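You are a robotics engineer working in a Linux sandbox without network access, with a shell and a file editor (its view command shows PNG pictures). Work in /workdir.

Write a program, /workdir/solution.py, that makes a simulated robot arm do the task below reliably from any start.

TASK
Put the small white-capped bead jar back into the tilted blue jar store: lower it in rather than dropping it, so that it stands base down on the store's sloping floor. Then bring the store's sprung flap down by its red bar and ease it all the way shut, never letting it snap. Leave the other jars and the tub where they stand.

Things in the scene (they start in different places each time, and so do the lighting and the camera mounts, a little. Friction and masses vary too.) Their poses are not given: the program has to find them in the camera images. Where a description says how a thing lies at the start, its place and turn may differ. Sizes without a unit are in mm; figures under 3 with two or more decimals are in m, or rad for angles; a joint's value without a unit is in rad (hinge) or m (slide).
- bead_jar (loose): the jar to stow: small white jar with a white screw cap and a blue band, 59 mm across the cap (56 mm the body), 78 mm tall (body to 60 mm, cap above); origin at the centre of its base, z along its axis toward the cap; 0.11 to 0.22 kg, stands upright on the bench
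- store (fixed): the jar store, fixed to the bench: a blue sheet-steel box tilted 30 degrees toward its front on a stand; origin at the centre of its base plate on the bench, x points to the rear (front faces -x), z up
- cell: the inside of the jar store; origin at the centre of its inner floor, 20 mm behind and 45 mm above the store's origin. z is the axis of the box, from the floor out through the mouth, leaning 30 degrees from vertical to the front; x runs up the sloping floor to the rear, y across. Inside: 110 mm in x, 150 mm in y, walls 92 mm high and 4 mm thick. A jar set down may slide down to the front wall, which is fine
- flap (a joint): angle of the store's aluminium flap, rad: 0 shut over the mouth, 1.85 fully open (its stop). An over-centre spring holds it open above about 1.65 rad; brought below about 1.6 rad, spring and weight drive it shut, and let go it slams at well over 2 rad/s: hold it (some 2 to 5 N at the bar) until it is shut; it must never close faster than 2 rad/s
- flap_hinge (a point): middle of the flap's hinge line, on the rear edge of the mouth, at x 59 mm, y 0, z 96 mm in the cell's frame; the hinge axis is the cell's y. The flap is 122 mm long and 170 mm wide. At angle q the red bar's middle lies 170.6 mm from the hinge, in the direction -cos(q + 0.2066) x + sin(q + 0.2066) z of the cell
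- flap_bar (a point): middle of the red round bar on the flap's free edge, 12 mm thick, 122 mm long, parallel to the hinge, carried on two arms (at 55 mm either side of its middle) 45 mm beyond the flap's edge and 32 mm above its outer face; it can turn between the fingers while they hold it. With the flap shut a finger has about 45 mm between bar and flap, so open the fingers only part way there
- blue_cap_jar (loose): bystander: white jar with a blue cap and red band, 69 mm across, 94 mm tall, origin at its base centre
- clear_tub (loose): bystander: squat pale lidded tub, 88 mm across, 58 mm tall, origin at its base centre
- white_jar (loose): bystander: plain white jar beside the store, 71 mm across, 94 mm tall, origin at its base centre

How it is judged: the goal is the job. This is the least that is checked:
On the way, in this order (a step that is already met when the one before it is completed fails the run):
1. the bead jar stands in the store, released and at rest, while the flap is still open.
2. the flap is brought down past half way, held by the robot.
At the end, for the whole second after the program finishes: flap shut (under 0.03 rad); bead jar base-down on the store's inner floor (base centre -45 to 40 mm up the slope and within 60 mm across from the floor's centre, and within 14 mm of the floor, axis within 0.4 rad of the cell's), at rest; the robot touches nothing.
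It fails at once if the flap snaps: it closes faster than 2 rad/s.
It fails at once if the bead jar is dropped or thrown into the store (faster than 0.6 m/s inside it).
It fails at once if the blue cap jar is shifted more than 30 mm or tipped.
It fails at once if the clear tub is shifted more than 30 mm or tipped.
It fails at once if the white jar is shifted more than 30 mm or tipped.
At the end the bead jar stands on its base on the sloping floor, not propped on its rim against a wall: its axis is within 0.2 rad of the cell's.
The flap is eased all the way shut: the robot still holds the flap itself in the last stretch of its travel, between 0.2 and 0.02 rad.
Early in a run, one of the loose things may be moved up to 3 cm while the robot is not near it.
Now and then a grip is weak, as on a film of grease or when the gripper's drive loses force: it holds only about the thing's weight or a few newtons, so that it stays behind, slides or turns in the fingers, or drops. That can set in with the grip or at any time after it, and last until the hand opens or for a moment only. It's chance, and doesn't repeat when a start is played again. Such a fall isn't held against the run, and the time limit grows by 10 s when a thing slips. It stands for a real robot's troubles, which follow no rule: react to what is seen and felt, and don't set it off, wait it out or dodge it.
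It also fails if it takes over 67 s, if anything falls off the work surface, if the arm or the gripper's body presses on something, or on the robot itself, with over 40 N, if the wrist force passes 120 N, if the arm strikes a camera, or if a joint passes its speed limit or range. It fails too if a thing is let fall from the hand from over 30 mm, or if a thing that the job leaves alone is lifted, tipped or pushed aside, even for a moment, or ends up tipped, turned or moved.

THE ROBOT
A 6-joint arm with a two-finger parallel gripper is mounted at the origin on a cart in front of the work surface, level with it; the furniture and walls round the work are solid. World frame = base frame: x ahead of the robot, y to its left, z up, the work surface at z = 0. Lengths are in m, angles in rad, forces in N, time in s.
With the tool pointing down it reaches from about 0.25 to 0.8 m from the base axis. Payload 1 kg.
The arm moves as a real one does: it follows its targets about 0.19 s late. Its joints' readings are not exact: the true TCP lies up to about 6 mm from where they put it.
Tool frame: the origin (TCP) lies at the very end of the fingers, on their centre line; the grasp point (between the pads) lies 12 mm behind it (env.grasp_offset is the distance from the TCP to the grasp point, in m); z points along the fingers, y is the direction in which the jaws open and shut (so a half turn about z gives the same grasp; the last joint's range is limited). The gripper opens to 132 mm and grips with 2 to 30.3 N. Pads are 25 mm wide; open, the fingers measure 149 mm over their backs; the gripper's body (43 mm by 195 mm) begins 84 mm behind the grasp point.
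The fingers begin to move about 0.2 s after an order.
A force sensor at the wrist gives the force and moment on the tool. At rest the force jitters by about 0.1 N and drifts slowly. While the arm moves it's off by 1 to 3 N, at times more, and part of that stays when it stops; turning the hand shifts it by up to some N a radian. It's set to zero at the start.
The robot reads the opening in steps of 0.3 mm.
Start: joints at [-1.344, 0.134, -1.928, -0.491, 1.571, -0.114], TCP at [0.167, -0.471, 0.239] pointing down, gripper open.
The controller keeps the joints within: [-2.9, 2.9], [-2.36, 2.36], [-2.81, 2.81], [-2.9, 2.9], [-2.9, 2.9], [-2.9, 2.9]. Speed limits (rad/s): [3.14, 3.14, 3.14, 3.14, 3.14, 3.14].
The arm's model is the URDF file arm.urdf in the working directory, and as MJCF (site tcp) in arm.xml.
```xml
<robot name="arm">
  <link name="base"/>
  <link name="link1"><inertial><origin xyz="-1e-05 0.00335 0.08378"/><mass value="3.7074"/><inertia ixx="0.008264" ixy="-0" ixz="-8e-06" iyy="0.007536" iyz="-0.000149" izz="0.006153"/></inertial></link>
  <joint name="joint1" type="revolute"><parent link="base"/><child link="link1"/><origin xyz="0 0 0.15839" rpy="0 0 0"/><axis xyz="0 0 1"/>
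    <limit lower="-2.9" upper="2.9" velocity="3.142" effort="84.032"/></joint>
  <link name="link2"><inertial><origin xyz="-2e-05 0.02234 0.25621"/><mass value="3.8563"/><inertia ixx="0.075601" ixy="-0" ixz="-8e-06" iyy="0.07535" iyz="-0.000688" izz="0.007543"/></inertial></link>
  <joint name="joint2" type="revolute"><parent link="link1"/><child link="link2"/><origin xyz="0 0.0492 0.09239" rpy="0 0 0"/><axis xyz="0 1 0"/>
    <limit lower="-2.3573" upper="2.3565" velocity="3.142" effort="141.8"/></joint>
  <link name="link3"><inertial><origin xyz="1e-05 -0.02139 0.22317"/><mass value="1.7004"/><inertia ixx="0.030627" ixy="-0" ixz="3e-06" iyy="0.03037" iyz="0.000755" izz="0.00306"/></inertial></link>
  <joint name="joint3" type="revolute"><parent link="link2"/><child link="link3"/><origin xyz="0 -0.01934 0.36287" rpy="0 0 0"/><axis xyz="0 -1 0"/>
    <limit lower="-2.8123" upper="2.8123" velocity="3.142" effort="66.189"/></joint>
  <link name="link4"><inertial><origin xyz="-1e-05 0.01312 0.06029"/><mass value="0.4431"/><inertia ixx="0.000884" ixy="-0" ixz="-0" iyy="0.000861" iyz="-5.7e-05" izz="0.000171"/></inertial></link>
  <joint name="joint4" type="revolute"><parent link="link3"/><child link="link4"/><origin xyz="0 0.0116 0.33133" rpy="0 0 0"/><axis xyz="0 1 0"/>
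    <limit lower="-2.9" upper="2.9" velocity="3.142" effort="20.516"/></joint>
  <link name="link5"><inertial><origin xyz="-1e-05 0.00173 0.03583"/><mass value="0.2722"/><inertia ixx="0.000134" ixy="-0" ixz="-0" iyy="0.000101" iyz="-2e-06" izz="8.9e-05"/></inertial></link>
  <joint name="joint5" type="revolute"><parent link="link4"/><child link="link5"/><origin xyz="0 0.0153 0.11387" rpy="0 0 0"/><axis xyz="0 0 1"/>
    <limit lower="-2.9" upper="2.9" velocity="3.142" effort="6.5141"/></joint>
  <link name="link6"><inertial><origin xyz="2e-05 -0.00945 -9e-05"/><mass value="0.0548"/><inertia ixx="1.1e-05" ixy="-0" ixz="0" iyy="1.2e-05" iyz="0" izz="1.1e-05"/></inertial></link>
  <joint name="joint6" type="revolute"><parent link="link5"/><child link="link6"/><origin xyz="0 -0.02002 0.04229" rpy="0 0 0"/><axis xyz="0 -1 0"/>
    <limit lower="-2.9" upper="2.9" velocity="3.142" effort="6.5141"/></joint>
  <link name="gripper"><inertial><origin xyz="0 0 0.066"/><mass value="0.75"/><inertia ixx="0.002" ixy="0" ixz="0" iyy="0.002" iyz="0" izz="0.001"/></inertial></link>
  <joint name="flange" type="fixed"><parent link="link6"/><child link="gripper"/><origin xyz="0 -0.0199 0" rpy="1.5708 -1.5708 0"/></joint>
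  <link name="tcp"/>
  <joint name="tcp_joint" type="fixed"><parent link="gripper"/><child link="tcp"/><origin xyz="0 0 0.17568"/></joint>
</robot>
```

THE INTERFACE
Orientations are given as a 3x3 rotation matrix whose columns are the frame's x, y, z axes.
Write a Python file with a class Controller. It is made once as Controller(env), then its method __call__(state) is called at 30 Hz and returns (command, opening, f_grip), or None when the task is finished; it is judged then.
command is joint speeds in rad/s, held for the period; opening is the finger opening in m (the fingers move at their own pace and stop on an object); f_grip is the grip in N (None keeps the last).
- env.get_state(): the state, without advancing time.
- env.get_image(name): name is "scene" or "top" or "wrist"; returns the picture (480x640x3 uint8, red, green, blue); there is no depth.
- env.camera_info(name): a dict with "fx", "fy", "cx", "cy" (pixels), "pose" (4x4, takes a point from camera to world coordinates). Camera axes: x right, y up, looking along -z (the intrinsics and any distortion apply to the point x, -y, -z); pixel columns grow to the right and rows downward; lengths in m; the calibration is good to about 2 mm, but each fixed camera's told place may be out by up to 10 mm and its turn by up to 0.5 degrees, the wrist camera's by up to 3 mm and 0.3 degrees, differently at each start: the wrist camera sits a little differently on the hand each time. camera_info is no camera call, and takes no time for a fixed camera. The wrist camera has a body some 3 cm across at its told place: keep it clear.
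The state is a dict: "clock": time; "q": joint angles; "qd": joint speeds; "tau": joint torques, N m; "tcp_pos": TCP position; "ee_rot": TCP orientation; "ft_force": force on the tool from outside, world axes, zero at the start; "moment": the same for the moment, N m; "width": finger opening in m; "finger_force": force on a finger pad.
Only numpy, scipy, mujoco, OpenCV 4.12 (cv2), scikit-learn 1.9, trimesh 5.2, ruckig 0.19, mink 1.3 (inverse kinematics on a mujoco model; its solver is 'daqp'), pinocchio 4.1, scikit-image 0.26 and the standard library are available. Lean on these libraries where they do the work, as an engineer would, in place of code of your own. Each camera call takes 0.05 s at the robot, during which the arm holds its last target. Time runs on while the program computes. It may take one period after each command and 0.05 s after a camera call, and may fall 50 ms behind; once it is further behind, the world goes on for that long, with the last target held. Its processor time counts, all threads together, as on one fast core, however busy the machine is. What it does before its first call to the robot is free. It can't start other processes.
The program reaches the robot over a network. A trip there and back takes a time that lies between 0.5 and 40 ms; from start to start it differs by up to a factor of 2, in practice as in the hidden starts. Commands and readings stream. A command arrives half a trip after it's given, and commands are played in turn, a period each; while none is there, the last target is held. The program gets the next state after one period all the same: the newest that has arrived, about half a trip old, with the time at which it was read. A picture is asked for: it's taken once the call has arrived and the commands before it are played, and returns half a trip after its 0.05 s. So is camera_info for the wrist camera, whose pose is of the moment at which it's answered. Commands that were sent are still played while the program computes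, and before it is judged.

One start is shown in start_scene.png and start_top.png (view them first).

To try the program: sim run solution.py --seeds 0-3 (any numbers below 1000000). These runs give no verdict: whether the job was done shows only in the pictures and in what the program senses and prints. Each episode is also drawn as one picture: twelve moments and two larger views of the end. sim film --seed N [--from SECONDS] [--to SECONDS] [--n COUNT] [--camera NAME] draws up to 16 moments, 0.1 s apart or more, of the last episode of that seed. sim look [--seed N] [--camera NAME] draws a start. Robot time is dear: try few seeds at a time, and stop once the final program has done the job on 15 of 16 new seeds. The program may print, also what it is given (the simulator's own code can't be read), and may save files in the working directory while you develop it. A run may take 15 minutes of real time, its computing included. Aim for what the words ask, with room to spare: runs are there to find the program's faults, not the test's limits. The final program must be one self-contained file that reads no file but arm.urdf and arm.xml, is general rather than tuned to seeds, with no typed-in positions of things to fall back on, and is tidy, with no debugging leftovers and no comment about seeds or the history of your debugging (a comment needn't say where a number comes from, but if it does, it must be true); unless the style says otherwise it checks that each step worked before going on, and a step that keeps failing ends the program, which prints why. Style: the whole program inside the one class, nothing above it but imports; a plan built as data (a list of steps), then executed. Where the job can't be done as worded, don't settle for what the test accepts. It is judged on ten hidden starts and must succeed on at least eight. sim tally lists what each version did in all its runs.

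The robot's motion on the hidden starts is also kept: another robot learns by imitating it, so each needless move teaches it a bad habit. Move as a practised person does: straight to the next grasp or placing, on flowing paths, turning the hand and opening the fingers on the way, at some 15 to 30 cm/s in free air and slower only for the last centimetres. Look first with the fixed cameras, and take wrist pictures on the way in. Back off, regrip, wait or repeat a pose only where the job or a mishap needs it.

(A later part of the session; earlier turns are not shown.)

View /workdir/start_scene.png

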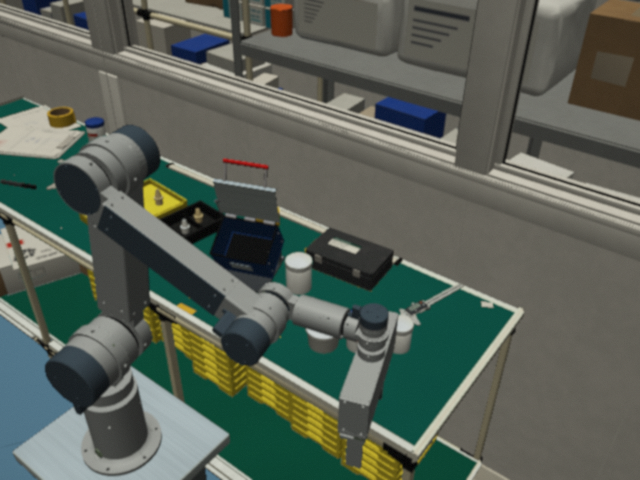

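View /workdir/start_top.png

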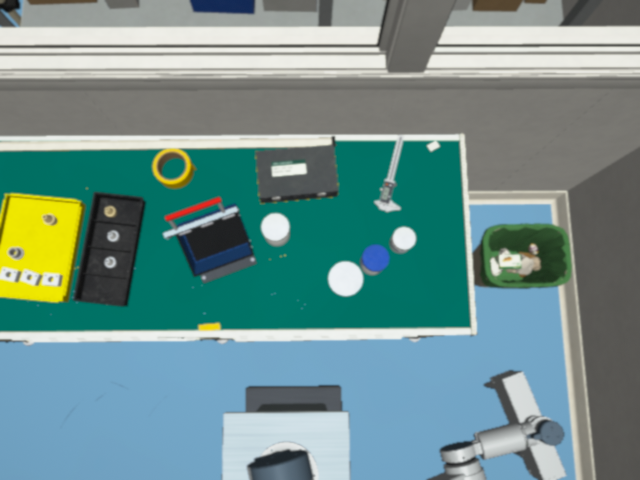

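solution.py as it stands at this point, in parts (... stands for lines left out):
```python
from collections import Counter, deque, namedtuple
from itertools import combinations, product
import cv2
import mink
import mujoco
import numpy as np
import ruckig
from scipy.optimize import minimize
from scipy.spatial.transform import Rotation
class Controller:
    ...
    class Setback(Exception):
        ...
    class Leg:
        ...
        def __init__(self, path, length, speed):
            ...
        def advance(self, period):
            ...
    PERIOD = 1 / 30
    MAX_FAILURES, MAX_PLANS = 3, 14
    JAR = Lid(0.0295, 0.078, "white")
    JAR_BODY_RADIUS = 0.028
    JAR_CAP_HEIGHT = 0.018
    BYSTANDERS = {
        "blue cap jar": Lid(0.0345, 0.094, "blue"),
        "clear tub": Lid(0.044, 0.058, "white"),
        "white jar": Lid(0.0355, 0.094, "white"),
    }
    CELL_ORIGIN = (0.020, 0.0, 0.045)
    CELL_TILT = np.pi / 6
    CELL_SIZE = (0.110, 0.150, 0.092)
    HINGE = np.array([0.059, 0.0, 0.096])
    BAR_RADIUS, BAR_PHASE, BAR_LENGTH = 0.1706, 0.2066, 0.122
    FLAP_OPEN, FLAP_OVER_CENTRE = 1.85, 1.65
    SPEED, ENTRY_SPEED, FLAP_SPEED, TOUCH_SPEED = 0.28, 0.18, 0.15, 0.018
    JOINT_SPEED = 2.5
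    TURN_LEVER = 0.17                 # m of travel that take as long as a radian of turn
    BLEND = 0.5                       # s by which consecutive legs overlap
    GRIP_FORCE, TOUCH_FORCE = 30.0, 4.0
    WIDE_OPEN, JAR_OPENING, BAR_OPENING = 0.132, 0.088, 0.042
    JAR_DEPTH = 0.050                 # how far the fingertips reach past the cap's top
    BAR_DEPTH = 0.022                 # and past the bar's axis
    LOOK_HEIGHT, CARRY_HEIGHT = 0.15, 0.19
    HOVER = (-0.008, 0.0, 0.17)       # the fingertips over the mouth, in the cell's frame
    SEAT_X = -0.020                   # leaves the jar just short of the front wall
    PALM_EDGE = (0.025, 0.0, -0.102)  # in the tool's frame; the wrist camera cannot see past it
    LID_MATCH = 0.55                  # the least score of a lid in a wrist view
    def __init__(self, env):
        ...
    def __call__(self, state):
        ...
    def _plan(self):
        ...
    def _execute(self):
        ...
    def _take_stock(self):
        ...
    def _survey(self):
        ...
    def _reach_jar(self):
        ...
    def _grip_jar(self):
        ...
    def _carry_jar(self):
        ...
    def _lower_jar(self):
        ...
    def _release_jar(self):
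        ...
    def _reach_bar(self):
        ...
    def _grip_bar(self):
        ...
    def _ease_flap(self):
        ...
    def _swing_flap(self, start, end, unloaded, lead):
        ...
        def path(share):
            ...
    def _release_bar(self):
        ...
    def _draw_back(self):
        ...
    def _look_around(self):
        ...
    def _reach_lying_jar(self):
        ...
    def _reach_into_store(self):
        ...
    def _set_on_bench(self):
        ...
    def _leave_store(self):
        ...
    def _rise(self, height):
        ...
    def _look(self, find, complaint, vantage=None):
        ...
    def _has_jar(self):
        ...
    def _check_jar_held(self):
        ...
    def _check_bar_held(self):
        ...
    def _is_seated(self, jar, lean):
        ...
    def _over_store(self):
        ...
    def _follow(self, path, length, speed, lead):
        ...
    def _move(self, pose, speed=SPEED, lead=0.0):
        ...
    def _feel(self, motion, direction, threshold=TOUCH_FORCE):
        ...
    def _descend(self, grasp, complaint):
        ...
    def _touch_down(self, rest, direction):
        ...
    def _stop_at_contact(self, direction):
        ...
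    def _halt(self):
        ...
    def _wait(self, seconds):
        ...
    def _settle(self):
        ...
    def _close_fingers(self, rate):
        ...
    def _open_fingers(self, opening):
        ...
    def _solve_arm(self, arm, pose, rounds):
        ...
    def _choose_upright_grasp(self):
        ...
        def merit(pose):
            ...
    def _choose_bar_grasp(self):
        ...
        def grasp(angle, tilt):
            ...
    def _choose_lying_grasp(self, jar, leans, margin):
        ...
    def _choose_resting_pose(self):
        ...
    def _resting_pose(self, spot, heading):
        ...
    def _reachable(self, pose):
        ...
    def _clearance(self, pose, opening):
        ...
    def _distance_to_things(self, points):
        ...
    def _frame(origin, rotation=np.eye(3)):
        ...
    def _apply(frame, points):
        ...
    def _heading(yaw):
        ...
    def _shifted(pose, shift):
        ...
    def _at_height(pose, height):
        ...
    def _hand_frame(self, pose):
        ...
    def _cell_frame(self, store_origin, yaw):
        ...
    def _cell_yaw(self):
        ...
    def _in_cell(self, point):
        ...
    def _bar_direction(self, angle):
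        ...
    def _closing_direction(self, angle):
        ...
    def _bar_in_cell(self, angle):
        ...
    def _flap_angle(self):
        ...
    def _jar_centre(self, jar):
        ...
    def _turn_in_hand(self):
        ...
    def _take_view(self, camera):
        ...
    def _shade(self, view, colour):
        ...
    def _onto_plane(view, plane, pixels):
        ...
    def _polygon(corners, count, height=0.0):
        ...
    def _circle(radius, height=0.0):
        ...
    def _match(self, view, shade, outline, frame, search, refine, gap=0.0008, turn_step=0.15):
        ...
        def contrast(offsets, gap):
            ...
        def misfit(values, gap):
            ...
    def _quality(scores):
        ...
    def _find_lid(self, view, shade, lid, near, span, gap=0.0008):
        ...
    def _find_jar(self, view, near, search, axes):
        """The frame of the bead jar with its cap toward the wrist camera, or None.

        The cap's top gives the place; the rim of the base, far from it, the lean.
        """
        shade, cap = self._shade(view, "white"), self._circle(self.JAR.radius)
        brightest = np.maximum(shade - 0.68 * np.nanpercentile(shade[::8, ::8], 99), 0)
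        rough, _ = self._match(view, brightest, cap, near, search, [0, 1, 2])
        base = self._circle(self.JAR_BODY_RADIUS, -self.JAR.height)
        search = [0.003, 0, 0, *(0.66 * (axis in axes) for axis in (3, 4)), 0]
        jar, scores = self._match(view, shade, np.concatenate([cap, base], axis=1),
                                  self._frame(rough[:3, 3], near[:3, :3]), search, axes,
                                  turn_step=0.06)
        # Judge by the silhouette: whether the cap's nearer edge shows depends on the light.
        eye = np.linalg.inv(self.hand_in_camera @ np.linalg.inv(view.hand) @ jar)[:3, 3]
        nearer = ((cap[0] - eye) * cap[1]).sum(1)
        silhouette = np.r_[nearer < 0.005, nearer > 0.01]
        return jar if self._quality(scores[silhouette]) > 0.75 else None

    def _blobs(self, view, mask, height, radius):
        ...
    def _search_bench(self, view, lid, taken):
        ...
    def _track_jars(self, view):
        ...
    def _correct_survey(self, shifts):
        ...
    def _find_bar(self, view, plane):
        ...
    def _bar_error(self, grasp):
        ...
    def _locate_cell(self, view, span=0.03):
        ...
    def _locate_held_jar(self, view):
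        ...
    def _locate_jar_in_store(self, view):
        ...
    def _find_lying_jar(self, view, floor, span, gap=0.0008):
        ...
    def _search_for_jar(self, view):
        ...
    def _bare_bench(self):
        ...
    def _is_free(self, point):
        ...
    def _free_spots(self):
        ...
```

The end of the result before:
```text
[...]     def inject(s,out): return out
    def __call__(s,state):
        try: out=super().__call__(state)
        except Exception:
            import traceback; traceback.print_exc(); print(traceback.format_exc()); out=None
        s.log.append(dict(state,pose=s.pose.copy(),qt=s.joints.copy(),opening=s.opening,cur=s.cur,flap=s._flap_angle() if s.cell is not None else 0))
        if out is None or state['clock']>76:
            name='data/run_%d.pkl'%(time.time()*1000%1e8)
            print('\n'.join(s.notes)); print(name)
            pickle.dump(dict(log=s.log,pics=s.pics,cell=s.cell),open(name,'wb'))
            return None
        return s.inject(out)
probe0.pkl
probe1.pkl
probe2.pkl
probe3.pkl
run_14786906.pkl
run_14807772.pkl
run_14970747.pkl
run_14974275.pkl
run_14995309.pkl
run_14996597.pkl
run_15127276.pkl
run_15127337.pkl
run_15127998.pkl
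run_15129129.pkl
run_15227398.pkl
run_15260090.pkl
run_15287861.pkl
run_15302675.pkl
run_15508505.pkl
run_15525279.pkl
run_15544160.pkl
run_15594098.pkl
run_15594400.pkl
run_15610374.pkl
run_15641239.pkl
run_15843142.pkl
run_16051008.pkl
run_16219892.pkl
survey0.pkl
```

```bash
cd /workdir && sed -n 328,560p solution.py
```

```bash
cd /workdir && sed -n 560,765p solution.py
```

```text

    def _swing_flap(self, start, end, unloaded, lead):
        """Follow the bar's arc, giving way to force along its radius."""
        def path(share):
            bar = self._bar_in_cell(start + share * (end - start))
            return np.r_[self.cell[:3, :3] @ bar, 0.0, 0.0, 0.0]

        for _ in self._follow(path, abs(end - start) * self.BAR_RADIUS, self.FLAP_SPEED, lead):
            yield
            angle = self._flap_angle()
            self.flap = self.FLAP_OPEN if angle > self.FLAP_OVER_CENTRE else 0.0
            radius = self.cell[:3, :3] @ self._bar_direction(angle)
            strain = (self.state["ft_force"] - unloaded) @ radius
            give = 0.0008 * (strain - np.clip(strain, -1.5, 1.5)) * self.PERIOD * radius
            self.pose, self.goal = self._shifted(self.pose, give), self._shifted(self.goal, give)

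    def _release_bar(self):
        """Open, draw back and see that the flap lies shut."""
        grasp = self.goal.copy()
        yield from self._draw_back()
        yield from self._settle()
        if self._bar_error(grasp) is None:
            raise self.Setback("the flap is not seen shut")
        self.situation = "done"

    def _draw_back(self):
        yield from self._open_fingers(0.036)
        fingers = self._hand_frame(self.goal)[:3, 2]
        yield from self._move(self._shifted(self.goal, -0.055 * fingers), lead=0.1)

    # -------------------------------------------------------- after a mishap

    def _look_around(self):
        """Find the jar again: under the hand first, then from above."""
        at_store = self._over_store()
        yield from self._open_fingers(self.JAR_OPENING)
        if at_store:
            yield from self._leave_store()
        else:
            yield from self._rise(self.LOOK_HEIGHT)
        self.opening = self.WIDE_OPEN
        yield from self._settle()
        find = self._locate_jar_in_store if at_store else self._search_for_jar
        if find(self._take_view("wrist")):
            return
        aside = np.r_[0.29, np.clip(self.goal[1], -0.25, -0.05), 0.24, -0.3, 0.0, 0.0]
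        yield from self._move(aside)
        yield from self._settle()
        if self._search_for_jar(self._take_view("top")):
            return
        yield from self._move(self._in_cell(self.HOVER))
        yield from self._settle()
        if not self._locate_jar_in_store(self._take_view("wrist")):
            raise self.Setback("the jar is nowhere to be seen")

    def _reach_lying_jar(self):
        """Look at the lying jar from above, then come down on it from the cap's side."""
        self.opening = self.WIDE_OPEN
        heading = np.arctan(self.jar[1, 2] / self.jar[0, 2])
        above = self._jar_centre(self.jar) - 0.05 * self._heading(heading)
        yield from self._move(np.r_[above[:2], self.LOOK_HEIGHT, heading, 0.0, 0.0])
        yield from self._settle()
        if not self._search_for_jar(self._take_view("wrist")) or self.situation != "lying":
            raise self.Setback("the jar is not lying where it was seen")
        grasp = self._choose_lying_grasp(self.jar, (0.8, 0.6, 0.45), 0.008)
        if grasp is None:
            grasp = self._choose_lying_grasp(self.jar, (0.0,), -0.005)
        if grasp is None:
            raise self.Setback("there is no room to grasp the lying jar")
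        self.opening = self.JAR_OPENING
        yield from self._move(self._at_height(grasp, 0.12), lead=0.2)
        yield from self._descend(grasp, "the fingers met something beside the jar")

    def _reach_into_store(self):
        """Put the fingers either side of a jar that lies or leans in the store."""
        x, y, z = self._apply(np.linalg.inv(self.cell), self._jar_centre(self.jar))
        side = abs(self.jar[:3, 2] @ self.cell[:3, 1])
        self.opening = min(0.080 + 0.05 * side, 0.110)
        room = (self.CELL_SIZE[1] - self.opening) / 2 - 0.012
        x, y = np.clip(x, -0.034, -0.005), np.clip(y, -room, room)
        yield from self._move(self._in_cell((x, y, 0.12)), lead=0.2)
        yield from self._descend(self._in_cell((x, y, max(z - 0.012, 0.016))),
                                 "the fingers cannot get round the jar")

    def _set_on_bench(self):
        """Put the held jar on a free spot, upright if the arm can manage it."""
        if self._over_store():
            yield from self._leave_store()
        else:
            yield from self._move(self._at_height(self.goal, self.CARRY_HEIGHT), lead=0.3)
        cap_in_view = (abs(self._turn_in_hand()) < 0.7
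                       and self._locate_held_jar(self._take_view("wrist")))
        rest = self._choose_resting_pose()
        yield from self._move(self._at_height(rest, self.CARRY_HEIGHT - 0.03), lead=0.1)
        if cap_in_view and self._locate_held_jar(self._take_view("wrist")):
            rest = self._resting_pose(rest[:2], rest[3])
        yield from self._touch_down(rest, np.array([0.0, 0.0, -1.0]))

    def _leave_store(self):
        x, y, z = self._apply(np.linalg.inv(self.cell), self.goal[:3])
        if z < self.HOVER[2] - 0.03:
            yield from self._move(self._in_cell((x, y, self.HOVER[2])), lead=0.2)
        yield from self._move(self._in_cell(self.HOVER), lead=0.2)

    def _rise(self, height):
        """Go straight up to height, levelling the hand once it is clear."""
        raised = self._at_height(self.goal, max(height, self.goal[2]))
        yield from self._move(raised, lead=0.3)
        raised[4] = 0.0
        yield from self._move(raised)

    # ---------------------------------------------------------------- checks

    def _look(self, find, complaint, vantage=None):
        """Run find on a wrist view taken in passing; failing that, on one taken at rest."""
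        if not find(self._take_view("wrist")):
            if vantage is not None:
                yield from self._move(vantage)
            yield from self._settle()
            if not find(self._take_view("wrist")):
                raise self.Setback(complaint)

    def _has_jar(self):
        return self.held is not None and self.state["width"] > 0.048

    def _check_jar_held(self):
        if not self._has_jar():
            self.held = None
            raise self.Setback("the jar is not in the fingers")

    def _check_bar_held(self):
        if self.state["width"] < 0.005:
            raise self.Setback("the bar has slipped out of the fingers")

    def _is_seated(self, jar, lean):
        base = self._apply(np.linalg.inv(self.cell) @ jar, (0, 0, -self.JAR.height))
        upright = jar[:3, 2] @ self.cell[:3, 2] > np.cos(lean)
        return upright and abs(base[0]) < 0.04 and abs(base[1]) < 0.055 and abs(base[2]) < 0.012

    def _over_store(self):
        x, y, _ = self._apply(np.linalg.inv(self.cell), self.goal[:3])
        return abs(x) < 0.07 and abs(y) < 0.11

    # ---------------------------------------------------------------- motion

    def _follow(self, path, length, speed, lead):
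        """Start a leg and return once it has only lead seconds left."""
        leg = self.Leg(path, length, speed)
        self.legs.append(leg)
        self.goal = self.goal + path(1.0) - path(0.0)
        while leg.left > lead:
            yield

    def _move(self, pose, speed=SPEED, lead=0.0):
        change = pose - self.goal
        turn = np.hypot(change[3] + change[5], change[4])
        length = max(np.linalg.norm(change[:3]), self.TURN_LEVER * turn, 1e-4)
        yield from self._follow(lambda share: share * change, length, speed, lead)

    def _feel(self, motion, direction, threshold=TOUCH_FORCE):
        """Run a motion; stop and return True if something resists it."""
        for _ in motion:
            yield
            earlier = np.median(list(self.forces)[:5], axis=0)
            if (earlier - self.forces[-1]) @ direction > threshold:
                self._stop_at_contact(direction)
                return True
        return False

    def _descend(self, grasp, complaint):
        """Move the open fingers in to a grasp."""
        way = grasp[:3] - self.goal[:3]
        motion = self._move(grasp, self.ENTRY_SPEED, lead=0.07)
        if (yield from self._feel(motion, way / np.linalg.norm(way), 2 * self.TOUCH_FORCE)):
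            raise self.Setback(complaint)

    def _touch_down(self, rest, direction):
        """Lower the held jar toward rest, the last centimetre slowly, until it is borne."""
        near = self._move(self._shifted(rest, -0.010 * direction), self.ENTRY_SPEED, lead=0.2)
        if not (yield from self._feel(near, direction, 2 * self.TOUCH_FORCE)):
            beyond = self._shifted(rest, 0.014 * direction)
            yield from self._feel(self._move(beyond, self.TOUCH_SPEED), direction)

    def _stop_at_contact(self, direction):
        """Stop just short of where the arm is now, so as not to press."""
        self._halt()
        self.pose[:3] = self.goal[:3] = self.state["tcp_pos"] - 0.001 * direction

    def _halt(self):
        """Drop all legs; on the way down, also drop the target's lead over the arm."""
        self.legs = []
        if self.pose[2] < self.state["tcp_pos"][2]:
            self.pose[:3] = self.state["tcp_pos"]
        self.goal = self.pose.copy()

    def _wait(self, seconds):
        for _ in range(round(seconds / self.PERIOD)):
            yield

    def _settle(self):
        while self.legs:
            yield
        yield from self._wait(0.25)

    def _close_fingers(self, rate):
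        """Close at rate (m/s) until the pads press."""
        for _ in self._wait(self.opening / rate + 0.8):
            self.opening = max(self.opening - rate * self.PERIOD, 0.0)
            yield
            if self.state["finger_force"] > 0.6 * self.GRIP_FORCE:
                self.opening = 0.0
                return
        raise self.Setback("the fingers do not grip")

    def _open_fingers(self, opening):
        """Open to at least opening, and wait until the pads are off what they held."""
        self.held = None
        width = self.state["width"]
        self.opening = np.clip(width + 0.01, opening, self.WIDE_OPEN)
        for _ in self._wait(1.0):
            yield
            if self.state["width"] > min(width + 0.004, self.opening - 0.002):
                return
        raise self.Setback("the fingers do not open")

    def _solve_arm(self, arm, pose, rounds):
        self.tcp_task.set_target(mink.SE3.from_matrix(self._hand_frame(pose)))
        for _ in range(rounds):
            change = mink.solve_ik(arm, [self.tcp_task], 1.0, "daqp", damping=1e-4,
                                   limits=self.joint_limits)
            arm.integrate_inplace(change, 1.0)

    # ------------------------------------------------------ choice of poses
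```

```text
    # ------------------------------------------------------ choice of poses

    def _choose_upright_grasp(self):
        """Turn the jaws clear of the neighbours, with the least turning overall."""
        yaw = self._cell_yaw()
        now = self.goal[3] + self.goal[5]
        bearing = np.arctan2(self.jar[1, 3], self.jar[0, 3])
        tip = self.jar[:3, 3] - (0, 0, self.JAR_DEPTH)

        def merit(pose):
            heading = yaw + pose[5]
            turning = abs(heading - now) + 1.1 * abs(heading - yaw)
            return min(self._clearance(pose, self.JAR_OPENING), 0.028) - 0.002 * turning

        return max((np.r_[tip, yaw, 0.0, heading - yaw]
                    for heading in bearing + np.linspace(-1.9, 1.9, 39)), key=merit)

    def _choose_bar_grasp(self):
        """Lean the hand as far as the arm allows, so that a pad bears the flap's pull."""
        yaw = self._cell_yaw()
        spin = -np.copysign(np.pi / 2, yaw - np.arctan2(self.cell[1, 3], self.cell[0, 3]))

        def grasp(angle, tilt):
            pose = np.r_[self._apply(self.cell, self._bar_in_cell(angle)), yaw, tilt, spin]
            return self._shifted(pose, self.BAR_DEPTH * self._hand_frame(pose)[:3, 2])

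        tilt = next((t for t in (0.8, 0.7, 0.6, 0.5) if self._reachable(grasp(0.0, t))), 0.4)
        return grasp(self.flap, tilt)

    def _choose_lying_grasp(self, jar, leans, margin):
        """The first grasp that fits with the hand leaning in from the cap's side, or None."""
        toward_base = np.arctan2(-jar[1, 2], -jar[0, 2])
        bearing = np.arctan2(jar[1, 3], jar[0, 3])
        offsets = (toward_base - bearing + np.array([np.pi, 0.0])) % (2 * np.pi) - np.pi
        ways = sorted(zip(offsets, (1, -1)), key=lambda way: abs(way[0]))
        for lean, (offset, sign) in product(leans, ways):
            pose = np.r_[self._jar_centre(jar), bearing + offset, sign * lean, 0.0]
            pose = self._shifted(pose, 0.014 * self._hand_frame(pose)[:3, 2])
            if self._clearance(pose, self.JAR_OPENING) > margin and self._reachable(pose):
                return pose
        return None

    def _choose_resting_pose(self):
        """The nearest free spot and heading from which the jar can be taken on further."""
        now = self.goal[3] + self.goal[5]
        options = sorted(product(self._free_spots(), np.linspace(-2.4, 2.4, 13)),
                         key=lambda option: np.linalg.norm(option[0] - self.goal[:2])
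                         + 0.05 * abs(option[1] - now))
        for spot, heading in options:
            pose = self._resting_pose(spot, heading)
            if self._clearance(pose, self.WIDE_OPEN) > 0.015 and self._reachable(pose):
                jar = self._hand_frame(pose) @ self.held
                if jar[2, 2] > 0.9 or self._choose_lying_grasp(jar, (0.8,), 0.03) is not None:
                    return pose
        raise self.Setback("there is no room to set the jar down")

    def _resting_pose(self, spot, heading):
        """The pose that rests the held jar on the bench, upright or else lying."""
        turn = self._turn_in_hand()
        standable = abs(turn) < 1.2 and abs(self.held[1, 2]) < 0.5
        pose = np.r_[spot, 0.0, heading, np.clip(-turn, -0.9, 0.9) if standable else 0.0, 0.0]
        jar = self._hand_frame(pose) @ self.held
        rise = jar[2, 2]
        lowest = (jar[2, 3] - self.JAR.height * max(rise, 0.0)
                  - self.JAR_BODY_RADIUS * np.sqrt(max(1 - rise ** 2, 0.0)))
        return self._at_height(pose, max(-lowest, 0.012))

    def _reachable(self, pose):
        """Whether the arm gets there with its joints, and its elbow and wrist, in the clear."""
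        bearing = np.arctan2(pose[1], pose[0])
        seed = np.r_[bearing, 0.6, -1.9, -1.0, np.pi / 2, bearing - pose[3] - pose[5]]
        arm = mink.Configuration(self.model, np.clip(seed, -2.3, 2.3))
        self._solve_arm(arm, pose, 8)
        if np.linalg.norm(self.tcp_task.compute_error(arm)) > 0.002:
            return False
        q = arm.q
        wrist = np.linspace(arm.data.body("link4").xpos, arm.data.body("link6").xpos, 4)
        return (-2.62 < q[2] < -0.4 and q[3] > -2.42 and 0.4 < q[4] < 2.75 and abs(q[5]) < 2.7
                and wrist[:, 2].min() > 0.065 and self._distance_to_things(wrist) > 0.05)

    def _clearance(self, pose, opening):
        """The least distance from the fingers, hand and camera to anything standing."""
        out = opening / 2
        fingers = product((-0.0125, 0.0125), (-out - 0.009, -out, out, out + 0.009), (0.0, -0.05))
        body = product((-0.022, 0.022), np.linspace(-0.098, 0.098, 7), (-0.095,))
        points = np.array([*fingers, *body, (0.082, 0.012, -0.14)])
        return self._distance_to_things(self._apply(self._hand_frame(pose), points))

    def _distance_to_things(self, points):
        """Treat the bystanders, the store and its open flap as upright cylinders."""
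        cylinders = [(*frame[:2, 3], *self.BYSTANDERS[name][:2])
                     for name, frame in self.bystanders.items()]
        for side in (-0.045, 0.045):
            cylinders.append((*self._apply(self.cell, (0, side, 0.046))[:2], 0.085, 0.16))
            cylinders.append((*self._apply(self.cell, self.HINGE + (0, side, 0))[:2], 0.045, 0.335))
        x, y, radius, height = np.array(cylinders).T[:, :, None]
        across = np.hypot(points[:, 0] - x, points[:, 1] - y) - radius
        return np.maximum(across, points[:, 2] - height).min()

    # -------------------------------------------------------------- geometry

    @staticmethod
    def _frame(origin, rotation=np.eye(3)):
        frame = np.eye(4)
        frame[:3, :3], frame[:3, 3] = rotation, origin
        return frame

    @staticmethod
    def _apply(frame, points):
        return np.asarray(points) @ frame[:3, :3].T + frame[:3, 3]

    @staticmethod
    def _heading(yaw):
        return np.array([np.cos(yaw), np.sin(yaw), 0.0])

    @staticmethod
    def _shifted(pose, shift):
        return pose + np.r_[shift, 0.0, 0.0, 0.0]

    @staticmethod
    def _at_height(pose, height):
        return np.r_[pose[:2], height, pose[3:]]

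    def _hand_frame(self, pose):
        turned = Rotation.from_euler("ZYZ", pose[3:] * (1, -1, 1)).as_matrix()
        return self._frame(pose[:3], turned * (1, -1, -1))

    def _cell_frame(self, store_origin, yaw):
        store = self._frame(store_origin, Rotation.from_euler("z", yaw).as_matrix())
        lean = Rotation.from_euler("y", -self.CELL_TILT).as_matrix()
        return store @ self._frame(self.CELL_ORIGIN, lean)

    def _cell_yaw(self):
        return np.arctan2(-self.cell[0, 1], self.cell[1, 1])

    def _in_cell(self, point):
        """The hand pose at a point of the cell's frame, fingers along its axis."""
        return np.r_[self._apply(self.cell, point), self._cell_yaw(), self.CELL_TILT, 0.0]

    def _bar_direction(self, angle):
        return np.array([-np.cos(angle + self.BAR_PHASE), 0.0, np.sin(angle + self.BAR_PHASE)])

    def _closing_direction(self, angle):
        return self.cell[:3, :3] @ self._bar_direction(angle - np.pi / 2)

    def _bar_in_cell(self, angle):
        return self.HINGE + self.BAR_RADIUS * self._bar_direction(angle)

    def _flap_angle(self):
        """The flap's angle while the hand holds its bar."""
        bar = self.state["tcp_pos"] - self.BAR_DEPTH * self.state["ee_rot"][:, 2]
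        x, _, z = self._apply(np.linalg.inv(self.cell), bar) - self.HINGE
        return np.arctan2(z, -x) - self.BAR_PHASE

    def _jar_centre(self, jar):
        return self._apply(jar, (0, 0, -self.JAR.height / 2))

    def _turn_in_hand(self):
        """By how much the held jar's axis tilts further than the fingers do."""
        return np.arctan2(-self.held[0, 2], -self.held[2, 2])

    # ---------------------------------------------------------------- vision

    def _take_view(self, camera):
        info = self.env.camera_info(camera)
        image = self.env.get_image(camera)
        lens = np.array([[info["fx"], 0, -info["cx"]], [0, -info["fy"], -info["cy"]], [0, 0, -1]])
        hand = info["pose"] @ self.hand_in_camera if camera == "wrist" else None
        return self.View(image, lens @ np.linalg.inv(info["pose"])[:3], hand)

    def _shade(self, view, colour):
        """How strongly each pixel shows a colour, or NaN where the hand is in the way.

        A clear edge is a step of 1 or more.
        """
        image = view.image.astype(np.float32)
        if view.hand is not None:
            _, row, depth = view.projection @ view.hand @ (*self.PALM_EDGE, 1.0)
            image[int(row / depth):] = np.nan
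        red, green, blue = cv2.split(image)
        if colour == "white":
            return np.minimum(red, blue) / 50
        if colour == "blue":
            return (blue - green) / 30
        if colour == "red":
            return (red - np.maximum(green, blue)) / (0.45 * red + 10)
        if colour == "bench":
            return (np.minimum(green, blue) - red) / (0.35 * green + 10)
        # The store's blue walls against its black rim and mat; pale things are left out.
        other = (red > 0.75 * blue) & (red > 75)
        shade = np.clip((blue - green) / 15, 0, 2)
        shade[cv2.dilate(other.astype(np.uint8), np.ones((3, 3), np.uint8)) > 0] = np.nan
        return shade

    @staticmethod
    def _onto_plane(view, plane, pixels):
        """The world points in the xy plane of a frame that pixels show."""
        homography = (view.projection @ plane)[:, [0, 1, 3]]
        x, y, scale = np.linalg.solve(homography, np.c_[pixels, np.ones(len(pixels))].T)
        return np.c_[x / scale, y / scale] @ plane[:3, :2].T + plane[:3, 3]

    @staticmethod
    def _polygon(corners, count, height=0.0):
        """Points along a chain of corners, and the normals to their left."""
        points, normals = [], []
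        for start, end in zip(np.array(corners[:-1]), np.array(corners[1:])):
```

```bash
cd /workdir && python - <<'E'
s=open('solution.py').read()
old="""        eye = np.linalg.inv(self.hand_in_camera @ np.linalg.inv(view.hand) @ jar)[:3, 3]
"""
new="""        camera = view.projection @ jar
        eye = np.linalg.solve(camera[:, :3], -camera[:, 3])
"""
assert old in s
open('solution.py','w').write(s.replace(old,new))
E
OMP_NUM_THREADS=1 python dev/redo.py data/run_*.pkl 2>&1 | grep -v ' cell ' | cut -c1-130
```

```text
data/run_14786906.pkl
2 carry the jar True [ -2.906  -3.215 -38.124] -0.016 q0.98 18ms
3 lower the jar True [ -2.802  -3.243 -38.105] -0.034 q0.99 19ms
4 release the jar True stowed [-25.322  -2.187  78.755] [ 0.02  -0.004  1.   ] q0.98 40ms
data/run_14807772.pkl
2 carry the jar True [ -2.957  -0.124 -35.818] -0.080 q0.99 18ms
3 lower the jar True [ -3.044  -0.175 -35.793] -0.068 q0.99 19ms
4 release the jar True stowed [-25.878  -0.762  78.161] [ 0.006 -0.003  1.   ] q0.99 46ms
6 set the jar on the bench True [  4.898   0.17  -40.667] -0.015 q0.97 23ms
7 set the jar on the bench True [  4.836   0.178 -40.592] -0.015 q0.95 25ms
10 carry the jar True [ -3.311  -0.327 -38.385] -0.035 q0.97 24ms
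11 lower the jar True [ -3.175  -0.389 -38.003] -0.045 q0.98 21ms
12 release the jar True stowed [-25.835  -1.043  78.15 ] [ 0.01  -0.006  1.   ] q0.99 42ms
14 set the jar on the bench True [  5.191  -0.133 -41.05 ] -0.015 q0.98 21ms
15 set the jar on the bench True [  4.242   0.817 -41.355] -0.015 q0.95 49ms
data/run_14970747.pkl
2 carry the jar True [  1.183  -1.369 -41.548] -0.007 q0.98 20ms
3 lower the jar True [  1.245  -1.353 -41.686] -0.013 q0.99 16ms
4 release the jar True stowed [-26.082  -1.299  77.679] [ 0.013 -0.007  1.   ] q0.99 41ms
data/run_14974275.pkl
2 carry the jar True [ -2.567  -2.785 -40.242] -0.009 q0.99 19ms
3 lower the jar True [ -3.919  -0.994 -40.492] -0.017 q0.99 18ms
4 release the jar True stowed [-25.512  -1.771  78.139] [ 0.023 -0.007  1.   ] q0.98 40ms
data/run_14995309.pkl
2 carry the jar True [  0.927  -0.435 -39.843] -0.016 q0.99 18ms
3 set the jar on the bench True [  0.876  -0.423 -39.799] -0.017 q0.99 18ms
4 set the jar on the bench True [ -0.036   0.416 -39.672] -0.016 q0.93 18ms
7 carry the jar True [  1.184  -0.736 -40.63 ] -0.120 q0.76 19ms
8 set the jar on the bench True [ -3.284  -0.494 -40.272] -0.063 q0.99 52ms
9 set the jar on the bench True [ -3.346  -0.509 -40.177] -0.060 q0.93 20ms
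12 carry the jar True [ -3.701  -0.385 -40.445] -0.017 q0.99 19ms
13 set the jar on the bench True [ -3.784  -0.414 -40.368] -0.016 q0.99 18ms
14 set the jar on the bench True [ -3.832  -0.412 -40.254] -0.013 q0.93 19ms
17 carry the jar True [ -4.108  -0.406 -40.409] -0.015 q0.99 18ms
18 set the jar on the bench True [ -3.818  -0.72  -40.297] -0.015 q0.99 15ms
19 set the jar on the bench True [ -4.221  -0.465 -40.128] -0.015 q0.93 18ms
data/run_14996597.pkl
2 carry the jar True [ -4.086  -1.487 -38.2  ] -0.083 q0.98 22ms
3 lower the jar True [ -4.197  -1.668 -37.606] -0.092 q0.99 24ms
4 set the jar on the bench True [ -4.019  -1.462 -38.094] -0.096 q0.99 21ms
5 set the jar on the bench True [ -5.124  -1.091 -38.047] -0.100 q0.94 26ms
8 carry the jar True [ -4.247  -1.274 -38.701] -0.012 q0.99 21ms
9 set the jar on the bench True [ -4.179  -1.265 -38.902] -0.013 q0.99 22ms
10 set the jar on the bench True [ -4.291  -1.245 -38.674] -0.012 q0.96 21ms
13 carry the jar True [ -3.973  -1.255 -38.568] -0.016 q0.98 18ms
14 set the jar on the bench True [ -4.035  -1.244 -38.452] -0.016 q0.99 24ms
15 set the jar on the bench True [ -4.133  -1.208 -38.267] -0.012 q0.96 19ms
18 carry the jar True [ -2.697  -2.191 -37.201] -0.009 q0.98 19ms
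19 set the jar on the bench True [ -4.051  -0.92  -39.253] -0.010 q0.99 20ms
20 set the jar on the bench True [ -4.401  -1.292 -37.858] -0.010 q0.96 19ms
data/run_15127276.pkl
2 carry the jar True [ -3.618  -2.153 -41.619] -0.011 q0.99 21ms
3 lower the jar True [ -3.63   -2.193 -41.489] -0.022 q0.99 21ms
4 release the jar True stowed [-25.845  -1.888  77.633] [ 0.011 -0.     1.   ] q0.99 41ms
data/run_15127337.pkl
2 carry the jar True [ -1.044  -0.554 -40.298] -0.018 q0.99 18ms
3 lower the jar True [ -0.905  -0.538 -40.418] -0.029 q0.99 15ms
4 release the jar True stowed [-25.241  -1.008  78.454] [0.026 0.    1.   ] q0.99 50ms
data/run_15127998.pkl
2 carry the jar True [ -3.47   -2.286 -40.409] -0.010 q0.99 17ms
3 lower the jar True [ -3.301  -2.271 -40.955] -0.021 q0.99 23ms
4 release the jar True stowed [-25.626  -1.377  77.929] [ 0.014 -0.006  1.   ] q0.99 43ms
data/run_15129129.pkl
2 carry the jar True [ -2.528  -0.372 -42.523] -0.016 q1.00 19ms
3 lower the jar True [ -2.737  -0.322 -42.275] -0.027 q1.00 18ms
4 release the jar True stowed [-25.186  -2.929  78.491] [ 0.025 -0.006  1.   ] q0.99 41ms
data/run_15227398.pkl
4 carry the jar True [ -2.912  -0.132 -36.176] -0.118 q0.95 20ms
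5 lower the jar True [ -2.045   0.524 -37.791] -0.128 q0.97 22ms
6 release the jar True stowed [-26.159  -2.941  77.684] [ 0.004 -0.001  1.   ] q0.98 40ms
data/run_15260090.pkl
5 set the jar on the bench False [-39.   0. -14.] 1.571 q0.47 47ms
6 set the jar on the bench False [-39.   0. -14.] 1.571 q0.40 46ms
10 set the jar on the bench False [-39.  -0. -14.] 1.571 q0.45 49ms
11 set the jar on the bench False [-39.  -0. -14.] 1.571 q0.33 48ms
15 set the jar on the bench False [-39.   0. -14.] 1.571 q0.37 47ms
16 set the jar on the bench False [-39.   0. -14.] 1.571 q0.47 46ms
data/run_15287861.pkl
2 carry the jar True [ -2.796  -0.563 -39.149] -0.009 q0.99 22ms
data/run_15302675.pkl
2 carry the jar True [  2.685  -1.394 -42.385] -0.131 q0.99 46ms
3 lower the jar True [  2.599  -1.314 -43.367] -0.137 q0.98 24ms
4 release the jar True stowed [-25.933   0.135  77.878] [ 0.012 -0.002  1.   ] q0.99 39ms
data/run_15508505.pkl
8 carry the jar True [ -4.888  -3.339 -40.23 ] -0.008 q0.96 23ms
9 lower the jar True [ -4.824  -3.337 -40.257] -0.013 q0.95 22ms
10 release the jar True stowed [-25.802  -0.946  77.777] [ 0.012 -0.003  1.   ] q0.99 44ms
data/run_15525279.pkl
2 carry the jar True [ -3.003  -0.585 -38.901] -0.007 q0.99 20ms
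3 lower the jar True [-11.916  -0.577 -11.762] -0.014 q0.98 49ms
4 release the jar True stowed [-24.419  -0.431  79.765] [ 0.022 -0.002  1.   ] q0.97 42ms
data/run_15544160.pkl
2 carry the jar True [  0.62   -1.534 -41.982] -0.007 q0.99 17ms
3 lower the jar True [  0.855  -1.531 -42.296] -0.016 q0.99 16ms
4 release the jar True stowed [-25.919   0.357  77.688] [ 0.011 -0.001  1.   ] q0.99 45ms
data/run_15594098.pkl
2 carry the jar True [ -3.072   0.247 -42.175] -0.008 q0.99 21ms
data/run_15594400.pkl
2 carry the jar True [ -3.782  -0.661 -37.371] -0.002 q0.90 21ms
data/run_15610374.pkl
2 carry the jar True [ -3.828  -4.144 -41.772] -0.022 q0.96 22ms
3 lower the jar True [ -4.201  -4.089 -41.195] -0.025 q0.96 24ms
4 release the jar True stowed [-24.534   1.926  81.672] [ 0.026 -0.006  1.   ] q0.98 39ms
data/run_15641239.pkl
8 carry the jar True [ -2.448  -1.885 -41.105] -0.009 q0.98 19ms
9 lower the jar True [ -2.472  -1.88  -41.099] -0.012 q0.98 18ms
10 release the jar True stowed [-25.684  -1.682  77.745] [ 0.014 -0.002  1.   ] q0.98 45ms
data/run_15843142.pkl
2 carry the jar True [ -1.337  -1.982 -41.457] -0.005 q0.97 23ms
data/run_16051008.pkl
2 carry the jar True [ -0.752  -1.832 -39.999] -0.010 q0.98 19ms
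3 lower the jar True [ -0.516  -1.691 -40.334] -0.019 q0.98 21ms
4 release the jar True stowed [-26.292  -0.223  77.239] [0.007 0.005 1.   ] q0.98 43ms
data/run_16219892.pkl
2 carry the jar True [ -4.044  -1.525 -41.528] -0.019 q0.96 19ms
3 carry the jar True [ -3.278  -1.382 -42.379] -0.029 q0.95 19ms
4 set the jar on the bench True [ -4.233  -1.503 -41.324] -0.016 q0.95 19ms
7 carry the jar True [ -2.472  -1.407 -42.554] -0.009 q0.98 20ms
8 lower the jar True [ -2.492  -1.435 -42.796] -0.008 q0.99 17ms
9 release the jar True stowed [-25.308   3.059  78.732] [ 0.009 -0.009  1.   ] q0.97 39ms
```

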